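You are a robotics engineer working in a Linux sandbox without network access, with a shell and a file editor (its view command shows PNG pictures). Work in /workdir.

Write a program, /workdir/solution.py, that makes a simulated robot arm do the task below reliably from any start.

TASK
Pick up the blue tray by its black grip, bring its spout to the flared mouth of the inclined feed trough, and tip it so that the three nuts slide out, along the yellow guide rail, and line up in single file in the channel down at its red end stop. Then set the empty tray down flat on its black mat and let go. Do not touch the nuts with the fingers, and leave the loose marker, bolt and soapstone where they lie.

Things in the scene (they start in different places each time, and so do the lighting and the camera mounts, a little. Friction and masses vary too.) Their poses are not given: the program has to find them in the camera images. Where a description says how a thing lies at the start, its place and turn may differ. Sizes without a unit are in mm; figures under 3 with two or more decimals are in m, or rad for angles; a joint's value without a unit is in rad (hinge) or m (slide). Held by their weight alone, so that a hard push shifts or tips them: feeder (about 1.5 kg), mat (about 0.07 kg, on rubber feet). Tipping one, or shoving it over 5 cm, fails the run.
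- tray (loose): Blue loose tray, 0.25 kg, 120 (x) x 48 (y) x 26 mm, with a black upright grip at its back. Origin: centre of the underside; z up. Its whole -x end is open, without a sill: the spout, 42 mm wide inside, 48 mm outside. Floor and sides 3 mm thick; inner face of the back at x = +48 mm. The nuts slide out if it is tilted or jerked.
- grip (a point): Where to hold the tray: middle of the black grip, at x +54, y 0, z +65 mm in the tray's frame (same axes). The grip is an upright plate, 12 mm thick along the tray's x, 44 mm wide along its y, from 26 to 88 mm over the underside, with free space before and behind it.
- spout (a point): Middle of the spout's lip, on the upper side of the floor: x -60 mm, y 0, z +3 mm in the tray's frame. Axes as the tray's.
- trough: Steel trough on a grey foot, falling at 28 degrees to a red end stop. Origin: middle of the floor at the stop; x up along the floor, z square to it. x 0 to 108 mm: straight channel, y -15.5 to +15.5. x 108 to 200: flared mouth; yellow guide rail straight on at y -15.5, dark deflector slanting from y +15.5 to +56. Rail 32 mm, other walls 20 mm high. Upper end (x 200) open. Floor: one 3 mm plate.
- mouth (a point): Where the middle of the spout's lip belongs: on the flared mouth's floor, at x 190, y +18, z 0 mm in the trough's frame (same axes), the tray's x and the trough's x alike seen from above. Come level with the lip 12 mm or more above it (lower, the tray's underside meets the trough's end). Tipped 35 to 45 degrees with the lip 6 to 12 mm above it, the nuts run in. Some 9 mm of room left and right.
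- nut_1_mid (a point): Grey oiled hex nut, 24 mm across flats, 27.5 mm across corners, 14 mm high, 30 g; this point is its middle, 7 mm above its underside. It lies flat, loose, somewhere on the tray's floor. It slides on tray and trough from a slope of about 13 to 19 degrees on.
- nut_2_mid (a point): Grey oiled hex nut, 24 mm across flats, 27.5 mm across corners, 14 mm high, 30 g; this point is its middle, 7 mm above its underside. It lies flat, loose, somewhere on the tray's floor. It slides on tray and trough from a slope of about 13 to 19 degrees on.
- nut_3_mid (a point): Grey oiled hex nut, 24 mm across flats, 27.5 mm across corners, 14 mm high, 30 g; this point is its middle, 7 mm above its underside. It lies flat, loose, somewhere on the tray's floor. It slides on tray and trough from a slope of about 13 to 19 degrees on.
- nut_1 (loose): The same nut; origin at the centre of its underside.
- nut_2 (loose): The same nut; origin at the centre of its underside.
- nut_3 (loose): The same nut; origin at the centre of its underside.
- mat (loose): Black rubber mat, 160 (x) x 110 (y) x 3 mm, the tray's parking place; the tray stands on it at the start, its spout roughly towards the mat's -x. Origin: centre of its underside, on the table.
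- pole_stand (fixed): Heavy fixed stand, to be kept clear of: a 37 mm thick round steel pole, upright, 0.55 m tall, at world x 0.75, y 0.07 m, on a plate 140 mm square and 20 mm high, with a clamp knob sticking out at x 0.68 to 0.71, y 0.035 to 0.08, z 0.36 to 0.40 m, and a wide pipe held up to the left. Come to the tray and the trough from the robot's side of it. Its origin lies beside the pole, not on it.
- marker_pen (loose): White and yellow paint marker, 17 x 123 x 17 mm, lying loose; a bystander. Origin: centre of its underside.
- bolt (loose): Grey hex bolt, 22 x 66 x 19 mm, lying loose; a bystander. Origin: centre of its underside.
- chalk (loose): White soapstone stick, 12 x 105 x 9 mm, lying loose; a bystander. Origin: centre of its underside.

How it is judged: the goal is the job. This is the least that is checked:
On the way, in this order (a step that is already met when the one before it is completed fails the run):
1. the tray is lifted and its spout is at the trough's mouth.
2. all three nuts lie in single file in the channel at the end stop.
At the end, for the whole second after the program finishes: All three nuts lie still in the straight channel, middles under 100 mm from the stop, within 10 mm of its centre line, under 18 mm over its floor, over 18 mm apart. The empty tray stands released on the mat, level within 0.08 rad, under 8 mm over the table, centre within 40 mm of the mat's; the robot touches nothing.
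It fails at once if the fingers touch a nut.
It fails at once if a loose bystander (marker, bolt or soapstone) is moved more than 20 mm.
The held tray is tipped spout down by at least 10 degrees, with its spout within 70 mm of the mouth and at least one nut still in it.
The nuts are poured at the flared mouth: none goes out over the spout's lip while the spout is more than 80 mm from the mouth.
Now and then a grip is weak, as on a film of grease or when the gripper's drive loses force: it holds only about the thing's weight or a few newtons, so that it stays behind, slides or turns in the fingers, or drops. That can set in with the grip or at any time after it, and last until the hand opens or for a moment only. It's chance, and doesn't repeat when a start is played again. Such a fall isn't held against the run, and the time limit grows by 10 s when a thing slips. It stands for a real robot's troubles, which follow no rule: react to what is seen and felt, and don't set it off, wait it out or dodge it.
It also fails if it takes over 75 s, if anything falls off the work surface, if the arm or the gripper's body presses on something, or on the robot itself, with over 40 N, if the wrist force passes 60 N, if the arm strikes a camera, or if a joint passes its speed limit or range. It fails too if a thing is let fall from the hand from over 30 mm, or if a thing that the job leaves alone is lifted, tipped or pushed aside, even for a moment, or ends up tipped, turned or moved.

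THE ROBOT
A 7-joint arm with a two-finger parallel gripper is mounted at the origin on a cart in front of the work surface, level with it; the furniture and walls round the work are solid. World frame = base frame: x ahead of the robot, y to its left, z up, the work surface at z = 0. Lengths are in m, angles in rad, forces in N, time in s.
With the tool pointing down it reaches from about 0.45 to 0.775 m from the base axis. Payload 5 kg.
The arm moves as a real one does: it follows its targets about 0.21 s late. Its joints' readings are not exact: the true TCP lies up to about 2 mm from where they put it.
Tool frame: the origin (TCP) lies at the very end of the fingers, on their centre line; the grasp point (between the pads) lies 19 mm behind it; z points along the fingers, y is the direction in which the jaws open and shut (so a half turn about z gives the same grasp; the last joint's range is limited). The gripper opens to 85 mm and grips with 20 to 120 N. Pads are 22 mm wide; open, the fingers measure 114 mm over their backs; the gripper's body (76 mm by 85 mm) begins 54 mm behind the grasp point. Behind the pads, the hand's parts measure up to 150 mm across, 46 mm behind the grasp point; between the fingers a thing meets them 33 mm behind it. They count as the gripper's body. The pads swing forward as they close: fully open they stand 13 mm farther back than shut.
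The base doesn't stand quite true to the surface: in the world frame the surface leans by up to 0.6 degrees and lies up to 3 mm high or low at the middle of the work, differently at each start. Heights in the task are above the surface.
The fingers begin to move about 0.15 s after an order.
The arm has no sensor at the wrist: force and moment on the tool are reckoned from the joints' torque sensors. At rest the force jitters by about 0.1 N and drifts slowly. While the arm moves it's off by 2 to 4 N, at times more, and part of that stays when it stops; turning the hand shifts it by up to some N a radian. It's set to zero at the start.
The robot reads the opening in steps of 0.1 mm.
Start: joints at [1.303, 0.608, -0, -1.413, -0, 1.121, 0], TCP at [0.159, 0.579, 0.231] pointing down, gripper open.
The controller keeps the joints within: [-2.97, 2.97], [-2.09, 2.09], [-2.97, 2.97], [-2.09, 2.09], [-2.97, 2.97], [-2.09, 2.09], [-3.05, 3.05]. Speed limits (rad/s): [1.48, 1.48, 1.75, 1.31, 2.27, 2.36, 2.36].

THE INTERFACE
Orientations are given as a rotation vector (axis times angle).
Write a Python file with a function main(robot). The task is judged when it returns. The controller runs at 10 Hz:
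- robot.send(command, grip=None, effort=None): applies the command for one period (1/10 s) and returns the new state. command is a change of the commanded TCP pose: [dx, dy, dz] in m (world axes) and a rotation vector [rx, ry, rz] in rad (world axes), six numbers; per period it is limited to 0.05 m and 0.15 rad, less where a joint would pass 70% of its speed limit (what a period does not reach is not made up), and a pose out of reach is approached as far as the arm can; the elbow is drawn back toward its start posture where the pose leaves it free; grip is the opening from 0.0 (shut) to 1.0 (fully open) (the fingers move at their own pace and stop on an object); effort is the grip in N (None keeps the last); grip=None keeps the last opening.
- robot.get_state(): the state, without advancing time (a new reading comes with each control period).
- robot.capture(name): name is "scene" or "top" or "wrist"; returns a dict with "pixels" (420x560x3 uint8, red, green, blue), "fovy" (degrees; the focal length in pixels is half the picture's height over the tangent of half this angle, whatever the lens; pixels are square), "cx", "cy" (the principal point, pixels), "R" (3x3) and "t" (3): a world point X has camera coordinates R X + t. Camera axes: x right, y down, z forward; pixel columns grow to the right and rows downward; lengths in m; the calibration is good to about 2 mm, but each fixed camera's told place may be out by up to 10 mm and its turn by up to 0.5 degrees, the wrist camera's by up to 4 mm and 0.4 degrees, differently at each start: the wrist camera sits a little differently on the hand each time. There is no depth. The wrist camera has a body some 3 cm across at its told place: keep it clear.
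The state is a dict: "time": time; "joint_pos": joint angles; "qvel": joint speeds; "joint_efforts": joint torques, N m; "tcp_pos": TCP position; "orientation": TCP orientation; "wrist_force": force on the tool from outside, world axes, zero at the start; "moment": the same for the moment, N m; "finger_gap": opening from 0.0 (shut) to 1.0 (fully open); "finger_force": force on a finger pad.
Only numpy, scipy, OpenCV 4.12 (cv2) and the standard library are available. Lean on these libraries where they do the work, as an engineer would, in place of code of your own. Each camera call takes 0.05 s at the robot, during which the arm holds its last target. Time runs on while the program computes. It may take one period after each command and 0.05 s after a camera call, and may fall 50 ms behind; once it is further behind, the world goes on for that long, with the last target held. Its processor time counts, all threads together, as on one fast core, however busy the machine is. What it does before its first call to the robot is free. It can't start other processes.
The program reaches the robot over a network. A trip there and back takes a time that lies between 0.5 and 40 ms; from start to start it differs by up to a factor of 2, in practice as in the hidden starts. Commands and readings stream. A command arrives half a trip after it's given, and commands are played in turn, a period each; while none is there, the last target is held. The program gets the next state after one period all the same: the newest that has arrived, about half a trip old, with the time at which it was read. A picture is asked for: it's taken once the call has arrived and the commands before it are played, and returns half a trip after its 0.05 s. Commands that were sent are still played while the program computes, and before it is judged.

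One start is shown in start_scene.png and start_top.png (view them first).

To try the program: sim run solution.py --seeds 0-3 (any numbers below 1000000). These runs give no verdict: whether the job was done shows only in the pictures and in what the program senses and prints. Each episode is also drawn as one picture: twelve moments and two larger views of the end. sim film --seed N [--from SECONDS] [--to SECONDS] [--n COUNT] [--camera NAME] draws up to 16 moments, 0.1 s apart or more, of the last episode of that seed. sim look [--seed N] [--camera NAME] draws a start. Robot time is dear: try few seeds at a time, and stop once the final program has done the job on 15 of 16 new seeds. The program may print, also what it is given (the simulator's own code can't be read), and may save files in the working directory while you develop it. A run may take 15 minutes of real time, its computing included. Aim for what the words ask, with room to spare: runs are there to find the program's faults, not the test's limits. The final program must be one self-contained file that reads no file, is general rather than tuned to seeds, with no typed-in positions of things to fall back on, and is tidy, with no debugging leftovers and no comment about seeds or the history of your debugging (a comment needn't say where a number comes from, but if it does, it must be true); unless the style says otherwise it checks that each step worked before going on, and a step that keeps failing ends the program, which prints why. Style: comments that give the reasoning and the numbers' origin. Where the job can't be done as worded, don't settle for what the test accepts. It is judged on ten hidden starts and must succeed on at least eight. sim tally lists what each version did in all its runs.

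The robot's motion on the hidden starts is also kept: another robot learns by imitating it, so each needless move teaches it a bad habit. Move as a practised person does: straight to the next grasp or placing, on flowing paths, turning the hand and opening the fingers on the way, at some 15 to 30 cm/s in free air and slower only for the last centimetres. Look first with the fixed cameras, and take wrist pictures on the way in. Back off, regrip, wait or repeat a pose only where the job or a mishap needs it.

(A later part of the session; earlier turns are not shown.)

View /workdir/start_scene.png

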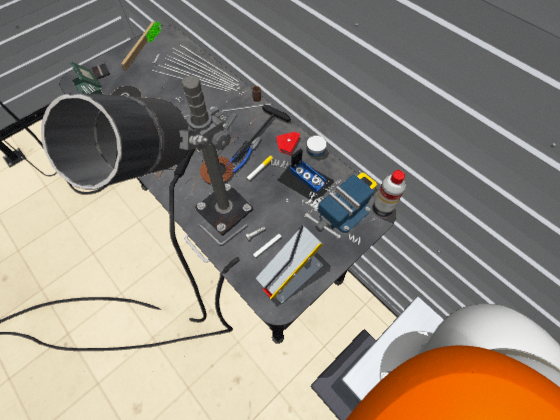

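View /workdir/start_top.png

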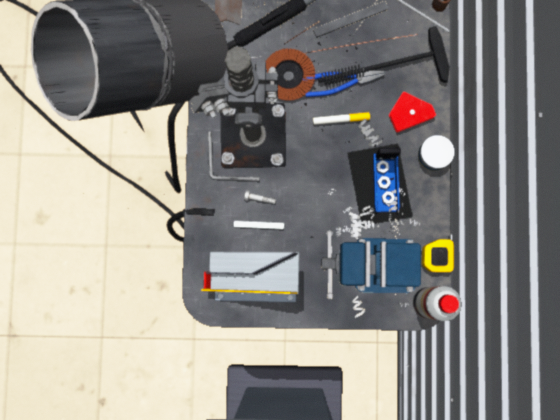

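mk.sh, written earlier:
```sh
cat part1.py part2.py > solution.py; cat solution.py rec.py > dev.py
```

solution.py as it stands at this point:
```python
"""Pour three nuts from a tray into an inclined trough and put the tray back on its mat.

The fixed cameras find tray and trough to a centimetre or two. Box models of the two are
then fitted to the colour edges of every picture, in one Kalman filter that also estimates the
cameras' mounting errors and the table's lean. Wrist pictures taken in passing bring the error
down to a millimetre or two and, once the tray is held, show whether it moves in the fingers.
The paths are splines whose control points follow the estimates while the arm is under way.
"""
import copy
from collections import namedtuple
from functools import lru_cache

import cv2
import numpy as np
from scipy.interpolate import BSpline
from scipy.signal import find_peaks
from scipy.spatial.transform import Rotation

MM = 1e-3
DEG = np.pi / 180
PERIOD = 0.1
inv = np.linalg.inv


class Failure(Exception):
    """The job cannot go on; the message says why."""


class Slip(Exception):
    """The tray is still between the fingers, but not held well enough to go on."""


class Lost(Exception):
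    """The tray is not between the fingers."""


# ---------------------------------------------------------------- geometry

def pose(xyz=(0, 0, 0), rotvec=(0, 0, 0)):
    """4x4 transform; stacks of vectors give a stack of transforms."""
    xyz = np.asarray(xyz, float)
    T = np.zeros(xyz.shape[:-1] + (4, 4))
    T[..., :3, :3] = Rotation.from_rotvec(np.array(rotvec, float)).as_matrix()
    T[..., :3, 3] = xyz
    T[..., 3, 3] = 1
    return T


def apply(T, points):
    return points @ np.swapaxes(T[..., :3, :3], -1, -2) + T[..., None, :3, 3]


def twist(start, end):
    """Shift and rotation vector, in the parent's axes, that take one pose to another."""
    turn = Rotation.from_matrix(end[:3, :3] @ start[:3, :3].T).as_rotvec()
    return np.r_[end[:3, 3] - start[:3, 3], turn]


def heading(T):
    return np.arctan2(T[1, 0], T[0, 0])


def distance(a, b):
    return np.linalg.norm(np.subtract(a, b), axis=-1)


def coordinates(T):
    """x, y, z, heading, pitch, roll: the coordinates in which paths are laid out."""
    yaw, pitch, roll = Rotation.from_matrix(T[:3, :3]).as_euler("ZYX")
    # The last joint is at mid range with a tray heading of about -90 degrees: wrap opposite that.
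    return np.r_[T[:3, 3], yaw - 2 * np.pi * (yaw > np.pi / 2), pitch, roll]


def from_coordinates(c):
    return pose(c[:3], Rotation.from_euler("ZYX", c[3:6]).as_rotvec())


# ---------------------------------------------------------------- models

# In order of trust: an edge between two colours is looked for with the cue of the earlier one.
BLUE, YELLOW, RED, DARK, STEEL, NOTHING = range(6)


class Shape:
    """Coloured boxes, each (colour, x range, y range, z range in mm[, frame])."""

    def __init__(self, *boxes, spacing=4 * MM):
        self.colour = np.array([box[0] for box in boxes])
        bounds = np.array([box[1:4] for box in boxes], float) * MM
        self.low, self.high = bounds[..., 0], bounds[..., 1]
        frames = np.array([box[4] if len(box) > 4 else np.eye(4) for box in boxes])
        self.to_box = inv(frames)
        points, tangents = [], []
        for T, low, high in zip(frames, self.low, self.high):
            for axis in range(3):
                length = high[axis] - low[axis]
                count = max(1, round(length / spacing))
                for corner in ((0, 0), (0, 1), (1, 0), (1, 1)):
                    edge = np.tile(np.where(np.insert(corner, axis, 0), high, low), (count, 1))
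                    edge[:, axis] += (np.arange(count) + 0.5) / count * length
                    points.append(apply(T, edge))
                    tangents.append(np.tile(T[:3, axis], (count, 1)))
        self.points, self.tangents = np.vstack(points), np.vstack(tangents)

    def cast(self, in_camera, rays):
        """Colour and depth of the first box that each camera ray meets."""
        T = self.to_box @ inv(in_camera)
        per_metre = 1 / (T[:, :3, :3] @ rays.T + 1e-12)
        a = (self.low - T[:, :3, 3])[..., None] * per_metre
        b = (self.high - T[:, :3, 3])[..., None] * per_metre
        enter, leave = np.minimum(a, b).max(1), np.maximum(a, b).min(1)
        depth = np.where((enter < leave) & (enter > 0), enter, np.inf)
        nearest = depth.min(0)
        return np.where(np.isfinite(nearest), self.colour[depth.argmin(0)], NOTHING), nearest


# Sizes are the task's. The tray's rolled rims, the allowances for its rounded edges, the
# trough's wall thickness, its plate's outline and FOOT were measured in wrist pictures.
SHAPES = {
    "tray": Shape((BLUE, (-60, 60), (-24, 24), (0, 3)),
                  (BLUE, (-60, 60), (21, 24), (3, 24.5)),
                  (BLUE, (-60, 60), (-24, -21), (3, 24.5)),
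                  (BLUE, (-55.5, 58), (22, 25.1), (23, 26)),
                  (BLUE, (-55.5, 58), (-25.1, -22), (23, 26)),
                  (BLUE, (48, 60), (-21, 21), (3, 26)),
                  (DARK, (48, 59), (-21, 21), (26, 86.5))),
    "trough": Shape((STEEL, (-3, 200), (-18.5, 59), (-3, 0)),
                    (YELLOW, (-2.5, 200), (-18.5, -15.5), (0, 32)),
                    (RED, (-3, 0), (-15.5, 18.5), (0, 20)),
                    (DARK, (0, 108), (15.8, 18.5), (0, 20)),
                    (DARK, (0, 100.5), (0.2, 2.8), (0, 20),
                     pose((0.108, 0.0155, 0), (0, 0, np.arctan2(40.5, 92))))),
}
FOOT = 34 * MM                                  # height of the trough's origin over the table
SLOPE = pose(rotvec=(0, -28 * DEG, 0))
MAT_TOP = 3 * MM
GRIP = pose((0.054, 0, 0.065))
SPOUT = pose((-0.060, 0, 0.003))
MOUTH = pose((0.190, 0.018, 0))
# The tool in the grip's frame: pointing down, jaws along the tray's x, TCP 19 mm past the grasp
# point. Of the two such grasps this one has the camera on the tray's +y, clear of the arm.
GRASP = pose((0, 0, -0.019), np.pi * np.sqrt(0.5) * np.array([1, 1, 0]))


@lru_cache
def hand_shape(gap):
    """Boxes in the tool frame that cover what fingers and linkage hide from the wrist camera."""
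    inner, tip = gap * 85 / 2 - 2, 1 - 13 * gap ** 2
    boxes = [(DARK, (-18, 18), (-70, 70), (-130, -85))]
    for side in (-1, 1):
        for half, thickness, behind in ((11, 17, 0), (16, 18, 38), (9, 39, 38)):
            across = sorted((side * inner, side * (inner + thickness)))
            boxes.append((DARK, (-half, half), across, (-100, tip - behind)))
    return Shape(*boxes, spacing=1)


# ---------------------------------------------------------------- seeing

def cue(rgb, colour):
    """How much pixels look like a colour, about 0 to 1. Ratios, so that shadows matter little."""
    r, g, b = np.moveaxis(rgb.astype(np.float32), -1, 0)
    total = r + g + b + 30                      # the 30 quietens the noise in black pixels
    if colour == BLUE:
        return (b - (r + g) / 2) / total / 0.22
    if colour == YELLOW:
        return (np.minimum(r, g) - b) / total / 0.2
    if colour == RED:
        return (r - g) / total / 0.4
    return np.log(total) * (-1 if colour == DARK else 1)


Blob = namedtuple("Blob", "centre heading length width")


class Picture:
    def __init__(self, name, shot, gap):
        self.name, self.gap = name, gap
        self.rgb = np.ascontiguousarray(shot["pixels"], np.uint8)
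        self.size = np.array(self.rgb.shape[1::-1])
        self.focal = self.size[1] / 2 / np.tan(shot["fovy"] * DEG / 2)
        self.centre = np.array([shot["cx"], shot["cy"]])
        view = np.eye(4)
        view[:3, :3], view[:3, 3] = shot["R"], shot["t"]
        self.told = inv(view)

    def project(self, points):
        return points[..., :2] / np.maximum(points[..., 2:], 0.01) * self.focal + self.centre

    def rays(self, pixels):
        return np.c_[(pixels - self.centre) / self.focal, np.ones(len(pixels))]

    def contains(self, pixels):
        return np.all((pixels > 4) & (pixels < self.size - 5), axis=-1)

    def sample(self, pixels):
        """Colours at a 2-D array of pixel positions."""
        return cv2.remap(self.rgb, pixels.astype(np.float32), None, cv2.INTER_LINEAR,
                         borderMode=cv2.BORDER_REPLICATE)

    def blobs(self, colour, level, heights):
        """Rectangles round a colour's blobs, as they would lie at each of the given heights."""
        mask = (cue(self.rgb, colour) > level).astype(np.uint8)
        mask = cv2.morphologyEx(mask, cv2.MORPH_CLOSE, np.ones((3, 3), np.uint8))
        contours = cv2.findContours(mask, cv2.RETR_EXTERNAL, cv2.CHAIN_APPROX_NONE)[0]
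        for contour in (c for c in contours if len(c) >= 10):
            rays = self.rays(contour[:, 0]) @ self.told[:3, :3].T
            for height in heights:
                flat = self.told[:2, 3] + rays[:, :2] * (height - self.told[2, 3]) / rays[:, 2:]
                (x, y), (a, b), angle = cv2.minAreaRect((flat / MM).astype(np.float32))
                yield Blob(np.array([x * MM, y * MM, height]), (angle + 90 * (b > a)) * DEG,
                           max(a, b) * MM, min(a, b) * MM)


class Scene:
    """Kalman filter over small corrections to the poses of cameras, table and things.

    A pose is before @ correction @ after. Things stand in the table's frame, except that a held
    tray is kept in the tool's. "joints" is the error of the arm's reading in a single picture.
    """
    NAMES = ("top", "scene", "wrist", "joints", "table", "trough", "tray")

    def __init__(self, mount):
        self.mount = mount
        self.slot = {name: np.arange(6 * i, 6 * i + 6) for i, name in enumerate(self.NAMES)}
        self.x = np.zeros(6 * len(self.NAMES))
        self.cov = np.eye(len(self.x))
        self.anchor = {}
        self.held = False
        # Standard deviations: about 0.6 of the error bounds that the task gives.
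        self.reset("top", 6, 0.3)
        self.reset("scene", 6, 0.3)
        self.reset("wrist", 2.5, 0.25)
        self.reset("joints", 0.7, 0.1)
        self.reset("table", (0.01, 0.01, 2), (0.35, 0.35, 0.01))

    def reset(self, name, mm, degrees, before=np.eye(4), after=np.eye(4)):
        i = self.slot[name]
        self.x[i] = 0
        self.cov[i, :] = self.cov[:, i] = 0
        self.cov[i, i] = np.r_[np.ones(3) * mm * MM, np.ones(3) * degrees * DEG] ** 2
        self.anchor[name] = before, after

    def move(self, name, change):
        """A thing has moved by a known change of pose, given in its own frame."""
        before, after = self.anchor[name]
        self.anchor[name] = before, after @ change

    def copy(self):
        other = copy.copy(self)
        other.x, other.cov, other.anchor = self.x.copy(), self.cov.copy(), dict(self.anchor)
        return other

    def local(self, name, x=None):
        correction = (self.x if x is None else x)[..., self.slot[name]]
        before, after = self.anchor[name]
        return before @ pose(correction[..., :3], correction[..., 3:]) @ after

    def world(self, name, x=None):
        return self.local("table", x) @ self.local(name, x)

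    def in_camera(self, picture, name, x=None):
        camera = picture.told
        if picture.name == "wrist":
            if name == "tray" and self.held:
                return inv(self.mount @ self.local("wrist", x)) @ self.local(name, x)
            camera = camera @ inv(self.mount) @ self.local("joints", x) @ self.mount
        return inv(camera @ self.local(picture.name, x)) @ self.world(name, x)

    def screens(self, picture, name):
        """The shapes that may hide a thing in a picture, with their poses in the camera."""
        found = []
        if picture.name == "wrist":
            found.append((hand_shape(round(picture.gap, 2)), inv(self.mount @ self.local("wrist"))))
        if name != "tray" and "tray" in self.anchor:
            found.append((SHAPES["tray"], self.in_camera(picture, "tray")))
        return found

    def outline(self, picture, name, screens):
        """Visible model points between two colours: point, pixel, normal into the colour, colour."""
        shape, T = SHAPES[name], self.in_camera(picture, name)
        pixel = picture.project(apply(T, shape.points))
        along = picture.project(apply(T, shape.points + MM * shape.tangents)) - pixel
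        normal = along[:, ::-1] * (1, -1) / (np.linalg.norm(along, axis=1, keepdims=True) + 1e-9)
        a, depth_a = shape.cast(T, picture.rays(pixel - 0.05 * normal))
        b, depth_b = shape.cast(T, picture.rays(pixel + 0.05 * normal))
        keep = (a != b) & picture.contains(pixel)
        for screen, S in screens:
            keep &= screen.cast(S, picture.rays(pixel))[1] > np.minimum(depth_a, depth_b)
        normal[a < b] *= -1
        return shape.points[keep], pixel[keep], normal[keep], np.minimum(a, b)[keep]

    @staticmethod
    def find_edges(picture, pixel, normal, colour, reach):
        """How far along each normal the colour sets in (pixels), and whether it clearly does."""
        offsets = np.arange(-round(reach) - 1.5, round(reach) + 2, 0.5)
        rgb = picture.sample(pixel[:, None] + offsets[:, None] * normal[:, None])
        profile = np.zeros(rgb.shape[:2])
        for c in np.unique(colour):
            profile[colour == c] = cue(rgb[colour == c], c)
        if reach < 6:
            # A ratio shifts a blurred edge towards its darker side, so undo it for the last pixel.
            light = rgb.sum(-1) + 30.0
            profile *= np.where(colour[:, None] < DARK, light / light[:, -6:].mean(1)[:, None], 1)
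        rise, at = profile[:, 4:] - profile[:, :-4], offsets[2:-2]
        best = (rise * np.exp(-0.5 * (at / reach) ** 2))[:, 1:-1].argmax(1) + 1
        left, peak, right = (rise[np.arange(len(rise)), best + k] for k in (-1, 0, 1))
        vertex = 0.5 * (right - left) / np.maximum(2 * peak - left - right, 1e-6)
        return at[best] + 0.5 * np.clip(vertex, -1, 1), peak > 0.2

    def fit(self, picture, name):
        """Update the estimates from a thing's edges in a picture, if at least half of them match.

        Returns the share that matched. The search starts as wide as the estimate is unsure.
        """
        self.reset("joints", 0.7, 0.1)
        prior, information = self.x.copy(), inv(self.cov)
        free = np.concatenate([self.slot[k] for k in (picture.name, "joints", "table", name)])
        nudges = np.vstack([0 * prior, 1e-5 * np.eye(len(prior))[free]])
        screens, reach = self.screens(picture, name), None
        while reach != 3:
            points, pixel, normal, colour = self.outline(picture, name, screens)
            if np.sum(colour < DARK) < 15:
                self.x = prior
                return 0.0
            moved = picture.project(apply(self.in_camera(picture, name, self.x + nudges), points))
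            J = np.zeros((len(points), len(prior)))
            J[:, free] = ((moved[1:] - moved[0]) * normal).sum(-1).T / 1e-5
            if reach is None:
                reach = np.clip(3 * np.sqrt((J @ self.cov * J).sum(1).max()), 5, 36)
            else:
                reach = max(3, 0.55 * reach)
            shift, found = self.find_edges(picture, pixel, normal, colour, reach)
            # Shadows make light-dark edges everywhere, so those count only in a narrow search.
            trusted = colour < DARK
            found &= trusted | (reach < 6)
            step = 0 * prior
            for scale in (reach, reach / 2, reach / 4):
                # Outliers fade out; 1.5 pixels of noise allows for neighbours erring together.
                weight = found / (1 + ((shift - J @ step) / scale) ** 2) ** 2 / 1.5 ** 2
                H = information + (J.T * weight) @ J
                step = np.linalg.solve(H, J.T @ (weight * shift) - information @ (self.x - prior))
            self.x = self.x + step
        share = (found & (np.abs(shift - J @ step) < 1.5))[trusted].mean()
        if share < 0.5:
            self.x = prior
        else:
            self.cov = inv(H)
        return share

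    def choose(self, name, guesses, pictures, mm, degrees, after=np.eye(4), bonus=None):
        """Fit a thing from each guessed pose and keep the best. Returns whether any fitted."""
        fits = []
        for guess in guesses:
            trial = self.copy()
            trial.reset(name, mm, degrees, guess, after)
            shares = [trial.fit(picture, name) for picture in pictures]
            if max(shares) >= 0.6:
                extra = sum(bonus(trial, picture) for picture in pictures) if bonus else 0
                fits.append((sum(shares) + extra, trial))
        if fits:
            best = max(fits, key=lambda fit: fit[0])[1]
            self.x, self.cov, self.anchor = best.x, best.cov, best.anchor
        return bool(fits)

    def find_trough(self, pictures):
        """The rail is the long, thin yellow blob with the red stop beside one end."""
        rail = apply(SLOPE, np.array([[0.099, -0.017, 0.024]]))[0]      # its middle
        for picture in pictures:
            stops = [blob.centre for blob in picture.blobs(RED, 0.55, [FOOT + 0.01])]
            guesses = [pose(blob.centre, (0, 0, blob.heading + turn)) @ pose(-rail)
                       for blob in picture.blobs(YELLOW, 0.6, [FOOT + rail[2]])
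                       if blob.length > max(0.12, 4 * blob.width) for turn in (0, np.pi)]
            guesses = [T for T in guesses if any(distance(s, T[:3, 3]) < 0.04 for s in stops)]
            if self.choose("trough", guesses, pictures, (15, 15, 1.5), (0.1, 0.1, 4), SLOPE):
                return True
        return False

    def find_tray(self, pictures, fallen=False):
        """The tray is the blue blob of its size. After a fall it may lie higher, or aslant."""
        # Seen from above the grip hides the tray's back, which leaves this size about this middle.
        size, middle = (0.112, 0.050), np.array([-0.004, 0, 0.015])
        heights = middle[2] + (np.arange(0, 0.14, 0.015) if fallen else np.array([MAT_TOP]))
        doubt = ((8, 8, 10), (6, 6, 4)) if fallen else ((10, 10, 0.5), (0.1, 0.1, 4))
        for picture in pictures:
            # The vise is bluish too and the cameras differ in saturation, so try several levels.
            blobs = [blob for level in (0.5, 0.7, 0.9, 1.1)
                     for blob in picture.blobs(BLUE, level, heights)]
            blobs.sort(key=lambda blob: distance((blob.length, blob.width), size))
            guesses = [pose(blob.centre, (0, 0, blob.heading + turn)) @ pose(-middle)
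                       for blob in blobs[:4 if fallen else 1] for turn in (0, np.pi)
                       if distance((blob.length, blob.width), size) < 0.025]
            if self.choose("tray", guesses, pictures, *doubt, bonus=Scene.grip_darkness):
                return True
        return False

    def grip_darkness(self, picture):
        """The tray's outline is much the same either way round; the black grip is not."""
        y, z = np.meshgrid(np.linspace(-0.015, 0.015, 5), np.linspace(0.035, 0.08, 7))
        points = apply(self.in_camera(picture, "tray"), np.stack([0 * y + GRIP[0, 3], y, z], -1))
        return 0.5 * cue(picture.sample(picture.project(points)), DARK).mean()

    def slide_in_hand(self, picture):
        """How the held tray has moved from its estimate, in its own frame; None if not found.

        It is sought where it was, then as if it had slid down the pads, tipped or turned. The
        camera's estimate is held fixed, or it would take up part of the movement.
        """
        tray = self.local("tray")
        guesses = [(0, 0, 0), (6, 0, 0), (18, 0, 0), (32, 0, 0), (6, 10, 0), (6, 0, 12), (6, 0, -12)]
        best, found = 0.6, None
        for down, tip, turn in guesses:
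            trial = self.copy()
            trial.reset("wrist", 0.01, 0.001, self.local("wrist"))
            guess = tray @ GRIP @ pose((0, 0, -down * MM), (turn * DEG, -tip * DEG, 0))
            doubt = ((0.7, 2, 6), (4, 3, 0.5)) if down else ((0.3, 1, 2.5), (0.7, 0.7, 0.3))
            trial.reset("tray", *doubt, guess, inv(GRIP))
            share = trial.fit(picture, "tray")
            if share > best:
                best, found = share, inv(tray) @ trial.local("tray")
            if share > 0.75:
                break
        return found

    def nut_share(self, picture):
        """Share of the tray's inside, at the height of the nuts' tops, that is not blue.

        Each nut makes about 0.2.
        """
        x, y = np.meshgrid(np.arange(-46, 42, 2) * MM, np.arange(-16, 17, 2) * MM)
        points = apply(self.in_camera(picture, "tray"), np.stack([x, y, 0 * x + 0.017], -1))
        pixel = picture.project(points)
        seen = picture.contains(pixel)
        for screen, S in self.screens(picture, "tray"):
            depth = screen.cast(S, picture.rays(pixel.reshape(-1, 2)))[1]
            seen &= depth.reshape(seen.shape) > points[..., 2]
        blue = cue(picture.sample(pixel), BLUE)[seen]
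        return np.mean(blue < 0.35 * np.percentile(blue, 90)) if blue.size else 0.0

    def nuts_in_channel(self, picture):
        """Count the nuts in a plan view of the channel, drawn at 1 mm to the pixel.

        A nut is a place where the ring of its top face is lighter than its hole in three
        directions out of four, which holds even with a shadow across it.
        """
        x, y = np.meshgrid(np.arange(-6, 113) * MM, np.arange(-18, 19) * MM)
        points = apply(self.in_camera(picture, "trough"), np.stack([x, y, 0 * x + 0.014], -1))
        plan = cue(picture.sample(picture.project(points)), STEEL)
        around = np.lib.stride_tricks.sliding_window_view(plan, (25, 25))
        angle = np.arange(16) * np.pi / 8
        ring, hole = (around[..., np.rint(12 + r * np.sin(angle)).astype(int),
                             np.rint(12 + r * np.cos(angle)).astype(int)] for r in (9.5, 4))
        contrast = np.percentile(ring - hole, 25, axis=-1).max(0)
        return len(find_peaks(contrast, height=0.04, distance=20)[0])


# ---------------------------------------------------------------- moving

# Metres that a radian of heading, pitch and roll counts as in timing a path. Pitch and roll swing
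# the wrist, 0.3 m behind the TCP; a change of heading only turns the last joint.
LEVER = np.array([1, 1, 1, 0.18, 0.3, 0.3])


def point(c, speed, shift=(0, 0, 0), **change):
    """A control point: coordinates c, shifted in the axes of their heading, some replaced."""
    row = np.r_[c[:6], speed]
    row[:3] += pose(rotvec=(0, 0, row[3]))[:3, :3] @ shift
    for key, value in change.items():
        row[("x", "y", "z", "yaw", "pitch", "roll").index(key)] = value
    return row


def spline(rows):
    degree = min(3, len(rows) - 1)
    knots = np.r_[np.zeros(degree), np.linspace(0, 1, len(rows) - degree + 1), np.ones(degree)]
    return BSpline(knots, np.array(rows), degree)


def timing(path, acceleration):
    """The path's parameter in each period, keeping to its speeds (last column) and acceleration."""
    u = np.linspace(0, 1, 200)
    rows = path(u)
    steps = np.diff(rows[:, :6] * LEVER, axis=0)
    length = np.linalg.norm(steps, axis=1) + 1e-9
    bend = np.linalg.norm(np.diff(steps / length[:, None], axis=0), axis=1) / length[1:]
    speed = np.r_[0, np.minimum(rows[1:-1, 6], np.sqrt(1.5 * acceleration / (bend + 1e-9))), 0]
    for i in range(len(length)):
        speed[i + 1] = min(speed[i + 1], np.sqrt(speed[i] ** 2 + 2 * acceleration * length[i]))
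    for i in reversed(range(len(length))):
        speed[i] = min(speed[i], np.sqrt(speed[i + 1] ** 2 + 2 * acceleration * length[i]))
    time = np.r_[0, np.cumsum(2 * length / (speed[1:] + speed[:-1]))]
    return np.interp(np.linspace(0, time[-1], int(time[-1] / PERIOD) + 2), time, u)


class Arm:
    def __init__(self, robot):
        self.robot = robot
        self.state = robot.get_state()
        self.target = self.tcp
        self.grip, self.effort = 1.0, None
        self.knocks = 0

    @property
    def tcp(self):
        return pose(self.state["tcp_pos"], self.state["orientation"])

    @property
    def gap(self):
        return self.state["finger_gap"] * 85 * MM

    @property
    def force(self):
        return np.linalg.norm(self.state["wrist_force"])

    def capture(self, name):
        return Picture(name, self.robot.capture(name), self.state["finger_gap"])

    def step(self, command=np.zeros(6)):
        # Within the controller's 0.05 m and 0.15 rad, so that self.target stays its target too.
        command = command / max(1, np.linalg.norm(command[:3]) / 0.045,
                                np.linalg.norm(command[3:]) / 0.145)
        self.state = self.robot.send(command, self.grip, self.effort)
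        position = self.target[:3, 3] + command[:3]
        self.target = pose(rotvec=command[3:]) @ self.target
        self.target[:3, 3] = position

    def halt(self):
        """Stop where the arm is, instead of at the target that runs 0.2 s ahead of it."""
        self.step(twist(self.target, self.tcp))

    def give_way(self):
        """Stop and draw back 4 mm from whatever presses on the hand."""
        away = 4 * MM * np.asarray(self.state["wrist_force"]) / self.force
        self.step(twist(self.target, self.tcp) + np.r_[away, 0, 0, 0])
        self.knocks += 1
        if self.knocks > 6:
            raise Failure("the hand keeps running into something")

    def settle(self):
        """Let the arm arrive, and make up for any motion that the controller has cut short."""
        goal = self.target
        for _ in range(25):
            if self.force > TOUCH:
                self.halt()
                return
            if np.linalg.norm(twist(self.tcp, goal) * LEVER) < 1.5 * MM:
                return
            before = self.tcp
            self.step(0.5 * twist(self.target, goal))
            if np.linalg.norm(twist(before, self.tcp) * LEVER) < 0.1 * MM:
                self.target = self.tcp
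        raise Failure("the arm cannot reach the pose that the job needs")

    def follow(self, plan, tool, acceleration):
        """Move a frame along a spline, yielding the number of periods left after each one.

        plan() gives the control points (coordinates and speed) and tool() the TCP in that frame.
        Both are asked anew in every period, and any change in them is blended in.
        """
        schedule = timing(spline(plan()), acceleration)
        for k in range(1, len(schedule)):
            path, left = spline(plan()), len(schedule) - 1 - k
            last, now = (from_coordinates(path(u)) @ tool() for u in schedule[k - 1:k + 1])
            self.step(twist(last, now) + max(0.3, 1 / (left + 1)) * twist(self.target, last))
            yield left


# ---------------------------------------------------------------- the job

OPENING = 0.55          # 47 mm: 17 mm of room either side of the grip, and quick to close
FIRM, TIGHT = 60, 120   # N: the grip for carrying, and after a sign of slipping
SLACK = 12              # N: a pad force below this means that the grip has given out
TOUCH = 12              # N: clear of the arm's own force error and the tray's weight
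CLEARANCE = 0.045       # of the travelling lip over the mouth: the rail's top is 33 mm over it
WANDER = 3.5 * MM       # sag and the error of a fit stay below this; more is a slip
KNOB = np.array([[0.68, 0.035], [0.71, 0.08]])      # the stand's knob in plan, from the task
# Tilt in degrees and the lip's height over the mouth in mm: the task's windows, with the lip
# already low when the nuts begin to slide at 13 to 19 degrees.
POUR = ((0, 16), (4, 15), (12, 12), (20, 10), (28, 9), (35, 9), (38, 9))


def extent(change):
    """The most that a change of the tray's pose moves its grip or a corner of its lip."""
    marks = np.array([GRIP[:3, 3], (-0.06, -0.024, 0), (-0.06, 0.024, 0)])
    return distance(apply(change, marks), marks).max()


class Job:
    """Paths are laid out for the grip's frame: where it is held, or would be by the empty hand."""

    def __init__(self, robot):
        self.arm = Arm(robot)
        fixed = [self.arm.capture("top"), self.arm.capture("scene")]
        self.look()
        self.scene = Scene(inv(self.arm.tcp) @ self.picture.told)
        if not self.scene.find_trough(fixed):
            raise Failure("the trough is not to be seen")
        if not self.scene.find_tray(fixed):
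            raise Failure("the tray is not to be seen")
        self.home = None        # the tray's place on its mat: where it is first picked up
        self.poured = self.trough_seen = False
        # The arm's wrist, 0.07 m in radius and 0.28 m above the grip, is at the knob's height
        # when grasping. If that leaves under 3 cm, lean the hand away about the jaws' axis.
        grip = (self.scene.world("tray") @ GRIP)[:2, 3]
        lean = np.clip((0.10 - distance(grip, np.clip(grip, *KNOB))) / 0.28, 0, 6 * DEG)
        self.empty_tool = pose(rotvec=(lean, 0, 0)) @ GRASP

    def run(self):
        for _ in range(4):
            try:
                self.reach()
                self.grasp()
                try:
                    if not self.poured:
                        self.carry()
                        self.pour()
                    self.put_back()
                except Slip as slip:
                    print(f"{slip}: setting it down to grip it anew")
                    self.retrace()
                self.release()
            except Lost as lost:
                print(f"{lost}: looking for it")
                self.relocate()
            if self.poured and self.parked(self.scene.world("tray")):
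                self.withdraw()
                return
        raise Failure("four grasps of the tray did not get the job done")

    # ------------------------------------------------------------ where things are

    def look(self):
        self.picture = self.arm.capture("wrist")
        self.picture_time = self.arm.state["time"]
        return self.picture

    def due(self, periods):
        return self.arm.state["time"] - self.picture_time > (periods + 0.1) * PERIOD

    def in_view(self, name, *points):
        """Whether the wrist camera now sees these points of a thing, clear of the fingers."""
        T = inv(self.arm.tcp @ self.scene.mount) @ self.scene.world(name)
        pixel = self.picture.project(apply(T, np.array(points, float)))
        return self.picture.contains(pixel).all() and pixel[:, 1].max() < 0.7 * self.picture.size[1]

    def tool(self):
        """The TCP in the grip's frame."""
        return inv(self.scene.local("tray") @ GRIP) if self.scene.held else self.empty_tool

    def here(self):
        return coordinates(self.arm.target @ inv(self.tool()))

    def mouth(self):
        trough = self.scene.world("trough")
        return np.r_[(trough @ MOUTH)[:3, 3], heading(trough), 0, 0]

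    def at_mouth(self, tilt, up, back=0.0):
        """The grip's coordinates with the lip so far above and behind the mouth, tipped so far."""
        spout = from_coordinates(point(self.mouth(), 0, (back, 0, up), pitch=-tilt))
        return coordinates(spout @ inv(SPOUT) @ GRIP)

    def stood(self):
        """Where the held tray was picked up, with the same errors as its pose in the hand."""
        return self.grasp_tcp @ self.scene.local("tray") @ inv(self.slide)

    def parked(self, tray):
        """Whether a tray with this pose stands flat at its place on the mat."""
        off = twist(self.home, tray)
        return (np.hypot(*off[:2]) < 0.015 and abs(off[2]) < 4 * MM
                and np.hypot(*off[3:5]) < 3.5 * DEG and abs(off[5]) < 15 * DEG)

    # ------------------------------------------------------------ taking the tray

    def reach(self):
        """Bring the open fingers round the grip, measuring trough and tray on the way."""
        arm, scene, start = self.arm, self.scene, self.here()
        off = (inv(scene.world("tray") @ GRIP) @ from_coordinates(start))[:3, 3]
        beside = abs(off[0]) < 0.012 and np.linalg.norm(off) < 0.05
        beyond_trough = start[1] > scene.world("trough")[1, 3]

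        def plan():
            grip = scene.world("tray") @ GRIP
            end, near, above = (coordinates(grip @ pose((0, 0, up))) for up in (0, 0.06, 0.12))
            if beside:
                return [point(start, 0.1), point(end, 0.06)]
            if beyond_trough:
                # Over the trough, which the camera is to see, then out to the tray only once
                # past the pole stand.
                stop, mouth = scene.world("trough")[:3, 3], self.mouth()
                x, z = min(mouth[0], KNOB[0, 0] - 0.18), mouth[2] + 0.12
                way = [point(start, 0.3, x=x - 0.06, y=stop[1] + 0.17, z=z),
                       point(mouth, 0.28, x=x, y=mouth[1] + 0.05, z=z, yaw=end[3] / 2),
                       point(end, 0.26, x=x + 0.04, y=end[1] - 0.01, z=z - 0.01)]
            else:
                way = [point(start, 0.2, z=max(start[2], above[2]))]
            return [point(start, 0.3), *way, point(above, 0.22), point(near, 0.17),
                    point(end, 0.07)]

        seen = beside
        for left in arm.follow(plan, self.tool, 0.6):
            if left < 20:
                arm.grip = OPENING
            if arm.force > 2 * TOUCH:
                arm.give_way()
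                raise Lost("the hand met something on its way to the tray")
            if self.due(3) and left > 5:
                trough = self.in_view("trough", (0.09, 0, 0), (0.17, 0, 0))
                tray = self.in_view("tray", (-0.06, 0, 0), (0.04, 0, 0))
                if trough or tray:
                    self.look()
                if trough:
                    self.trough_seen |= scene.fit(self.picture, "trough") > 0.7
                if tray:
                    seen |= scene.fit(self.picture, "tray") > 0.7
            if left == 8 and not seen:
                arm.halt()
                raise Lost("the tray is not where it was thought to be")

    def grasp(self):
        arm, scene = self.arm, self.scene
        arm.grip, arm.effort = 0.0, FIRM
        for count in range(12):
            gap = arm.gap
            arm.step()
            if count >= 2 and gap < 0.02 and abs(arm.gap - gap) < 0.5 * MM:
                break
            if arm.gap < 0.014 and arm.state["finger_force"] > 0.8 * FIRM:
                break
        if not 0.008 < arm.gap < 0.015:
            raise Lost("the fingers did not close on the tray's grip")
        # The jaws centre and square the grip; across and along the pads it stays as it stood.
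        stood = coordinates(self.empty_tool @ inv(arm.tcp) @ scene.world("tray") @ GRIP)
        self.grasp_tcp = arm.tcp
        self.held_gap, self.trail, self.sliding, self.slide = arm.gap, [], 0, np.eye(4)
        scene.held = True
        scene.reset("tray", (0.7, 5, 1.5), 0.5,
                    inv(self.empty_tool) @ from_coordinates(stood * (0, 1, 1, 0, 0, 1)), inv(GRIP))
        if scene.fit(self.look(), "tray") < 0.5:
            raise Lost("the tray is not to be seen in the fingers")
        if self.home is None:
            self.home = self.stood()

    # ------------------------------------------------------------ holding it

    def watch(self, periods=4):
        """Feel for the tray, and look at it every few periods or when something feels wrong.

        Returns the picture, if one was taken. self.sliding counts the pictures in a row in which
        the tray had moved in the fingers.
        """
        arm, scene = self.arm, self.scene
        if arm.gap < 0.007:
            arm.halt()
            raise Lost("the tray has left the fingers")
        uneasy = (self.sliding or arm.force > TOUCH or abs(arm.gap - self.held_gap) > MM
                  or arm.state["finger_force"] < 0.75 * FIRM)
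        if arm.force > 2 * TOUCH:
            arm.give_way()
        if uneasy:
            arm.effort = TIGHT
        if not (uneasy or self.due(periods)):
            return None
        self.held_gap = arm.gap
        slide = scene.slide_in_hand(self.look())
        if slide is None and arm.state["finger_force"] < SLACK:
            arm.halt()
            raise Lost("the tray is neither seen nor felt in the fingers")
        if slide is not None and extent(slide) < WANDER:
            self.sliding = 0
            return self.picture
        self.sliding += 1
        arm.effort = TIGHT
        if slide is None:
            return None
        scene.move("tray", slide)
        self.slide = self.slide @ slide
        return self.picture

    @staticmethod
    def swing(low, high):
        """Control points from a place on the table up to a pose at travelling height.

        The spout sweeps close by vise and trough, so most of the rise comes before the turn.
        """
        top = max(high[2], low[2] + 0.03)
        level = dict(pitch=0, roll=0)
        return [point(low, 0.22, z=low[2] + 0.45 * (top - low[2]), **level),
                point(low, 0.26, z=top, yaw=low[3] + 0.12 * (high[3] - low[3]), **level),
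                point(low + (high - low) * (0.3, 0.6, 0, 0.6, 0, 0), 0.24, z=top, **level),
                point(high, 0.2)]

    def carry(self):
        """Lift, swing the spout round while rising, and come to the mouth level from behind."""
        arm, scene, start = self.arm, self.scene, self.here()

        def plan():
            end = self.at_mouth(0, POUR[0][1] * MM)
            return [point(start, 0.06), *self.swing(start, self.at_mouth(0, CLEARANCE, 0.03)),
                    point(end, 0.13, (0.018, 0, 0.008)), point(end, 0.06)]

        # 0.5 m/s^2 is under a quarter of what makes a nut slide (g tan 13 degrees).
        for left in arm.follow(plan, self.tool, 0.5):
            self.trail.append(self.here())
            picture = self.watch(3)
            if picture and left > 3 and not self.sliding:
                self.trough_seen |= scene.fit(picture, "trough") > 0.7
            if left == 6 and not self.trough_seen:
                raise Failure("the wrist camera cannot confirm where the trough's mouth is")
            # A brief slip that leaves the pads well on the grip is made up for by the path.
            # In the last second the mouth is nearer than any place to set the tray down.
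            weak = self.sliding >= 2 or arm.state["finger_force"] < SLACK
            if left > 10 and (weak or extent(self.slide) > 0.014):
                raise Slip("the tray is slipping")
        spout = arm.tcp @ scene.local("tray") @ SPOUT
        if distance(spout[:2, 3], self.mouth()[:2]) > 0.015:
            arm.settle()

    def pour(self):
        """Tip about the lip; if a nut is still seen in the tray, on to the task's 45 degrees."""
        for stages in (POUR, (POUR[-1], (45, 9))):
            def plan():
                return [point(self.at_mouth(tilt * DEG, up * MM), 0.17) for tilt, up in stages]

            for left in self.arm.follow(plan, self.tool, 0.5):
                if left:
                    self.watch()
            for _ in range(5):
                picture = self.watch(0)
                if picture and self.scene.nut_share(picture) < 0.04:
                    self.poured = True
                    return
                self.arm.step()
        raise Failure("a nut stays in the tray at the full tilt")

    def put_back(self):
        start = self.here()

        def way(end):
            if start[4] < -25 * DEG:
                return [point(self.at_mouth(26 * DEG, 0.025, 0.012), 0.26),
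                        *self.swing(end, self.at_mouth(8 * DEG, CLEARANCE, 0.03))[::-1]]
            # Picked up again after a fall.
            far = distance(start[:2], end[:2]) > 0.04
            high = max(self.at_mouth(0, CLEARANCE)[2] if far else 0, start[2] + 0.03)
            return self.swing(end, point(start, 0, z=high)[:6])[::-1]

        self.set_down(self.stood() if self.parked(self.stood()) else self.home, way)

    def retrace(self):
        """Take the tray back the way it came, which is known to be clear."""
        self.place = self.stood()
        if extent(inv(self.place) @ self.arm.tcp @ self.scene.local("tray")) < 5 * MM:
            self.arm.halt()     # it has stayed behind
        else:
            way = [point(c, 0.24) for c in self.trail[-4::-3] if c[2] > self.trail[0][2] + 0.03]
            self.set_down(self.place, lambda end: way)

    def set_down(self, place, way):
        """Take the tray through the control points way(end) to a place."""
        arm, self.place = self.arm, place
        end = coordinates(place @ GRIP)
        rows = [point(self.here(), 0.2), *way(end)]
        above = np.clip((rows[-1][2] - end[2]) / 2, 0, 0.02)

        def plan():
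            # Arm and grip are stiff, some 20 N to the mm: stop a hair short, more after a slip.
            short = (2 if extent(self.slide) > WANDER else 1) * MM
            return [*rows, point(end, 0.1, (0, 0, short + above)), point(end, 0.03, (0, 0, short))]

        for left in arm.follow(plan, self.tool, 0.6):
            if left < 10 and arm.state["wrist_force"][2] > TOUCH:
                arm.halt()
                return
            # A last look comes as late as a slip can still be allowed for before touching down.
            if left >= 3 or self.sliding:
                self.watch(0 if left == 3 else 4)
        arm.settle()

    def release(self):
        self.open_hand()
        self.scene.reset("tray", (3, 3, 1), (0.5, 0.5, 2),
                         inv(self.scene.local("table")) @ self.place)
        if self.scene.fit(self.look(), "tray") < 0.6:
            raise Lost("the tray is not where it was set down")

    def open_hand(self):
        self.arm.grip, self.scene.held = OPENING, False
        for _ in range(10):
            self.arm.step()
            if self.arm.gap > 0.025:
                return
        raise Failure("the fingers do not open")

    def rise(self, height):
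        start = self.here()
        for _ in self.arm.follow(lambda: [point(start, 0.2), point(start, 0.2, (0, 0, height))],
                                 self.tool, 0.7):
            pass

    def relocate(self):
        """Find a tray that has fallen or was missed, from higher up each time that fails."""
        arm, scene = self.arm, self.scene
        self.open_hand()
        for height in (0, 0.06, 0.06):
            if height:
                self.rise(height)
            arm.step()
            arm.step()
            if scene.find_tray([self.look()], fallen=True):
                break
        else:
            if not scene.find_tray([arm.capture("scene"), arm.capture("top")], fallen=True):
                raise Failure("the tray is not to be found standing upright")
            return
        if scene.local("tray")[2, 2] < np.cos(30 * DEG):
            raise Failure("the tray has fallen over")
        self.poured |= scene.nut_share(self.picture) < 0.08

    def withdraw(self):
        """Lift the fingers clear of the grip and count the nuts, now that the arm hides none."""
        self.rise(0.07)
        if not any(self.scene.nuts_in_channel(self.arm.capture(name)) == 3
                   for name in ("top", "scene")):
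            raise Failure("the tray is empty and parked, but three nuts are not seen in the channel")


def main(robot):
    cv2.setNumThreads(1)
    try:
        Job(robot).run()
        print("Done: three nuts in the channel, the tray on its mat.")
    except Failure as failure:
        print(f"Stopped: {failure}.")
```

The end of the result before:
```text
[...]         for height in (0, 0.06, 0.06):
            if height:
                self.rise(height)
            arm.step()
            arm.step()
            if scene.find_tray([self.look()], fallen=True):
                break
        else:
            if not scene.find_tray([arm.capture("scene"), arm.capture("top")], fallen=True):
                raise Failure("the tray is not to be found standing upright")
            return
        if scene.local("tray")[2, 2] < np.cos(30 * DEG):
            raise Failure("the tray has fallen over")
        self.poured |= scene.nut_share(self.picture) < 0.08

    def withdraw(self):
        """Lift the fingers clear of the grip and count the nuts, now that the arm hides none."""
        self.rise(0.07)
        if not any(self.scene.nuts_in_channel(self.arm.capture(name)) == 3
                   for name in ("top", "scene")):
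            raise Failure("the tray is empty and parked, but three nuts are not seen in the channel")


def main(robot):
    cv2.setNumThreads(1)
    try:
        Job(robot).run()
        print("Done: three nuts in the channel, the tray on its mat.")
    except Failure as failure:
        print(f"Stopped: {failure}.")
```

```bash
cd /workdir; python3 - <<'E'
def rep(a,b):
    global s
    assert s.count(a)==1,a
    s=s.replace(a,b)
s=open('part1.py').read()
rep('''    """How much pixels look like a colour, about 0 to 1. Ratios, so that shadows matter little."""
''','''    """How much pixels look like a colour: for the hues a ratio, about 0 to 1, so that shadows
    matter little; for DARK and STEEL the logarithm of the brightness.
    """
''')
rep('''"""Visible model points between two colours: point, pixel, normal into the colour, colour."""''','''"""Visible model points between two colours: point, pixel, inward normal and colour."""''')
rep('''        guesses = [(0, 0, 0), (6, 0, 0), (18, 0, 0), (32, 0, 0), (6, 10, 0), (6, 0, 12), (6, 0, -12)]
''','''        guesses = ((0, 0, 0), (6, 0, 0), (18, 0, 0), (32, 0, 0),
                   (6, 10, 0), (6, 0, 12), (6, 0, -12))       # mm, degrees, degrees
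''')
rep('''        self.reset("joints", 0.7, 0.1)
        self.reset("table"''','''        self.reset("table"''')
rep('''(0.35, 0.35, 0.01))
''','''(0.35, 0.35, 0.01))
        self.forget_joints()

    def forget_joints(self):
        """The arm's reading errs differently in each pose: a third of its bound of 2 mm."""
        self.reset("joints", 0.7, 0.1)
''')
rep('''        self.reset("joints", 0.7, 0.1)
        prior''','''        self.forget_joints()
        prior''')
rep('''Box models of the two are
then fitted to the colour edges of every picture, in one Kalman filter that also estimates the
cameras'""'''[:-2],'''Box models of the two are then
fitted to the colour edges in the pictures, in one Kalman filter that also estimates the
cameras\'''')
open('part1.py','w').write(s)
s=open('part2.py').read()
rep('''        self.held_gap, self.trail, self.sliding, self.slide = arm.gap, [], 0, np.eye(4)
''','''        self.held_gap, self.trail = arm.gap, []
        self.sliding, self.slide, self.creep = 0, np.eye(4), 0.0
''')
rep('''        the tray had moved in the fingers.
''','''        the tray had moved in the fingers, self.slide sums those movements, and self.creep is how
        much lower the grip seems to hang on top of that.
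''')
rep('''            self.sliding = 0
''','''            self.sliding, self.creep = 0, max(0, -twist(GRIP, slide @ GRIP)[2])
''')
rep("        self.slide = self.slide @ slide\n","        self.slide, self.creep = self.slide @ slide, 0.0\n")
rep("(2 if extent(self.slide) > WANDER else 1) * MM","(1.5 if extent(self.slide) > WANDER else 0.7) * MM + self.creep")
rep('''            if left < 10 and arm.state["wrist_force"][2] > TOUCH:
''','''            height = (arm.tcp @ self.scene.local("tray"))[2, 3] - place[2, 3]
            if height < 0.025 and arm.state["wrist_force"][2] > TOUCH:
''')
rep('"the tray is empty and parked, but three nuts are not seen in the channel"','"the tray is parked, but three nuts are not seen in the channel"')
open('part2.py','w').write(s)
E
sh mk.sh; awk 'length>100' solution.py; head -8 solution.py; sim run solution.py --seeds 100-107 | grep -v printed
```

```text
"""Pour three nuts from a tray into an inclined trough and put the tray back on its mat.

The fixed cameras find tray and trough to a centimetre or two. Box models of the two are then
fitted to the colour edges in the pictures, in one Kalman filter that also estimates the
cameras' mounting errors and the table's lean. Wrist pictures taken in passing bring the error
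down to a millimetre or two and, once the tray is held, show whether it moves in the fingers.
The paths are splines whose control points follow the estimates while the arm is under way.
"""
seed 100: ran (18.67 s)
  peaks (forces smoothed over 0.04 s; joint_speed as a share of its limit): {'wrist_N': 9.51, 'joint_speed': 0.59}
    Done: three nuts in the channel, the tray on its mat.
seed 101: ran (17.08 s)
  peaks (forces smoothed over 0.04 s; joint_speed as a share of its limit): {'wrist_N': 8.09, 'joint_speed': 0.55}
    Done: three nuts in the channel, the tray on its mat.
seed 102: ran (17.64 s)
  peaks (forces smoothed over 0.04 s; joint_speed as a share of its limit): {'wrist_N': 9.2, 'joint_speed': 0.56}
    Done: three nuts in the channel, the tray on its mat.
seed 103: ran (17.3 s)
  peaks (forces smoothed over 0.04 s; joint_speed as a share of its limit): {'wrist_N': 9.52, 'joint_speed': 0.56}
    Done: three nuts in the channel, the tray on its mat.
seed 104: ran (17.07 s)
  peaks (forces smoothed over 0.04 s; joint_speed as a share of its limit): {'wrist_N': 9.45, 'joint_speed': 0.57}
    Done: three nuts in the channel, the tray on its mat.
seed 105: ran (17.95 s)
  peaks (forces smoothed over 0.04 s; joint_speed as a share of its limit): {'wrist_N': 8.47, 'joint_speed': 0.54}
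    Done: three nuts in the channel, the tray on its mat.
seed 106: ran (18.73 s)
  peaks (forces smoothed over 0.04 s; joint_speed as a share of its limit): {'wrist_N': 8.99, 'joint_speed': 0.57}
    Done: three nuts in the channel, the tray on its mat.
seed 107: ran (18.22 s)
  peaks (forces smoothed over 0.04 s; joint_speed as a share of its limit): {'wrist_N': 10.85, 'joint_speed': 0.54}
    Done: three nuts in the channel, the tray on its mat.
seed 100 drawn, picture: /workdir/pics/film_56_100.png
seed 101 drawn, picture: /workdir/pics/film_56_101.png
seed 102 drawn, picture: /workdir/pics/film_56_102.png
seed 103 drawn, picture: /workdir/pics/film_56_103.png
seed 104 drawn, picture: /workdir/pics/film_56_104.png
seed 105 drawn, picture: /workdir/pics/film_56_105.png
seed 106 drawn, picture: /workdir/pics/film_56_106.png
seed 107 drawn, picture: /workdir/pics/film_56_107.png
8 run
```

```bash
cd /workdir; sim run solution.py --seeds 108-115 | grep -v -e printed -e drawn; sim tally | tail -3; python3 - <<'E'
import cv2,glob,numpy as np
im=[]
for s in range(100,116):
    a=cv2.imread(sorted(glob.glob(f'pics/film_*_{s}.png'))[-1])
    w=cv2.resize(a[675:1125,0:600],(280,210),interpolation=cv2.INTER_AREA);t=cv2.resize(a[835:1045,770:1050],(280,210))
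    im.append(cv2.putText(np.hstack([w,t]),str(s),(5,22),0,.8,(0,255,255),2))
im+= [im[0]*0]*2
cv2.imwrite('z.png',np.vstack([np.hstack(im[i:i+3]) for i in range(0,18,3)]))
E
```

View /workdir/z.png

```text
seed 108: ran (18.03 s)
  peaks (forces smoothed over 0.04 s; joint_speed as a share of its limit): {'wrist_N': 7.72, 'joint_speed': 0.56}
    Done: three nuts in the channel, the tray on its mat.
seed 109: ran (17.28 s)
  peaks (forces smoothed over 0.04 s; joint_speed as a share of its limit): {'wrist_N': 8.2, 'joint_speed': 0.52}
    Done: three nuts in the channel, the tray on its mat.
seed 110: ran (16.51 s)
  peaks (forces smoothed over 0.04 s; joint_speed as a share of its limit): {'wrist_N': 8.92, 'joint_speed': 0.52}
    Done: three nuts in the channel, the tray on its mat.
seed 111: ran (17.93 s)
  peaks (forces smoothed over 0.04 s; joint_speed as a share of its limit): {'wrist_N': 10.72, 'joint_speed': 0.56}
    Done: three nuts in the channel, the tray on its mat.
seed 112: ran (17.34 s)
  peaks (forces smoothed over 0.04 s; joint_speed as a share of its limit): {'wrist_N': 8.93, 'joint_speed': 0.59}
    Done: three nuts in the channel, the tray on its mat.
seed 113: ran (17.12 s)
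  peaks (forces smoothed over 0.04 s; joint_speed as a share of its limit): {'wrist_N': 8.68, 'joint_speed': 0.57}
    Done: three nuts in the channel, the tray on its mat.
seed 114: ran (19.32 s)
  peaks (forces smoothed over 0.04 s; joint_speed as a share of its limit): {'wrist_N': 8.78, 'joint_speed': 0.55}
    the tray is slipping: setting it down to grip it anew
    Done: three nuts in the channel, the tray on its mat.
seed 115: ran (18.37 s)
  peaks (forces smoothed over 0.04 s; joint_speed as a share of its limit): {'wrist_N': 9.72, 'joint_speed': 0.56}
    Done: three nuts in the channel, the tray on its mat.
8 run
version 20, dev.py: 2 runs, on seeds 30-31; peak wrist force 8 N, highest fall 15 mm, largest shift of a thing to be left alone 0 mm
version 21, lean.py: 1 runs, on seeds 20; peak wrist force 10 N, highest fall 14 mm, largest shift of a thing to be left alone 0 mm
version 22, solution.py as it stands: 16 runs, on seeds 100-115; peak wrist force 11 N, highest fall 17 mm, largest shift of a thing to be left alone 0 mm
```

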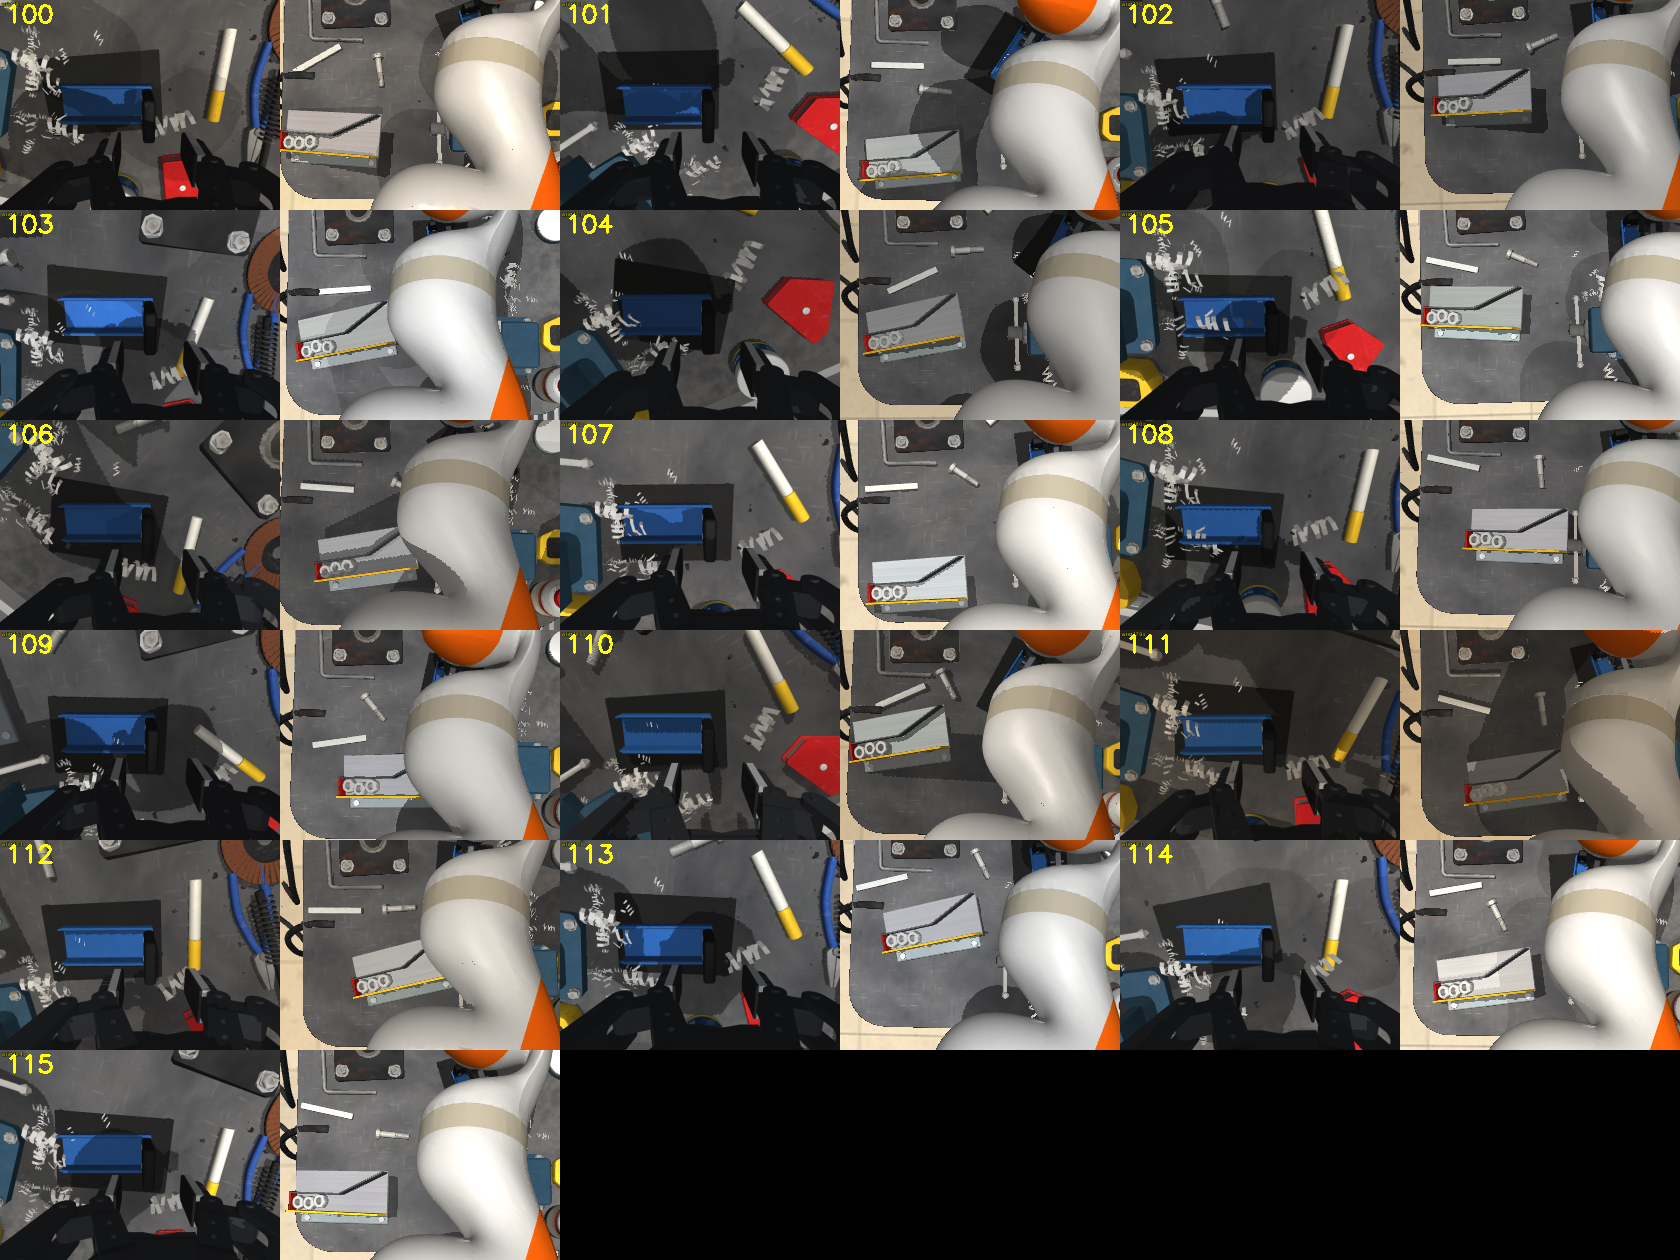

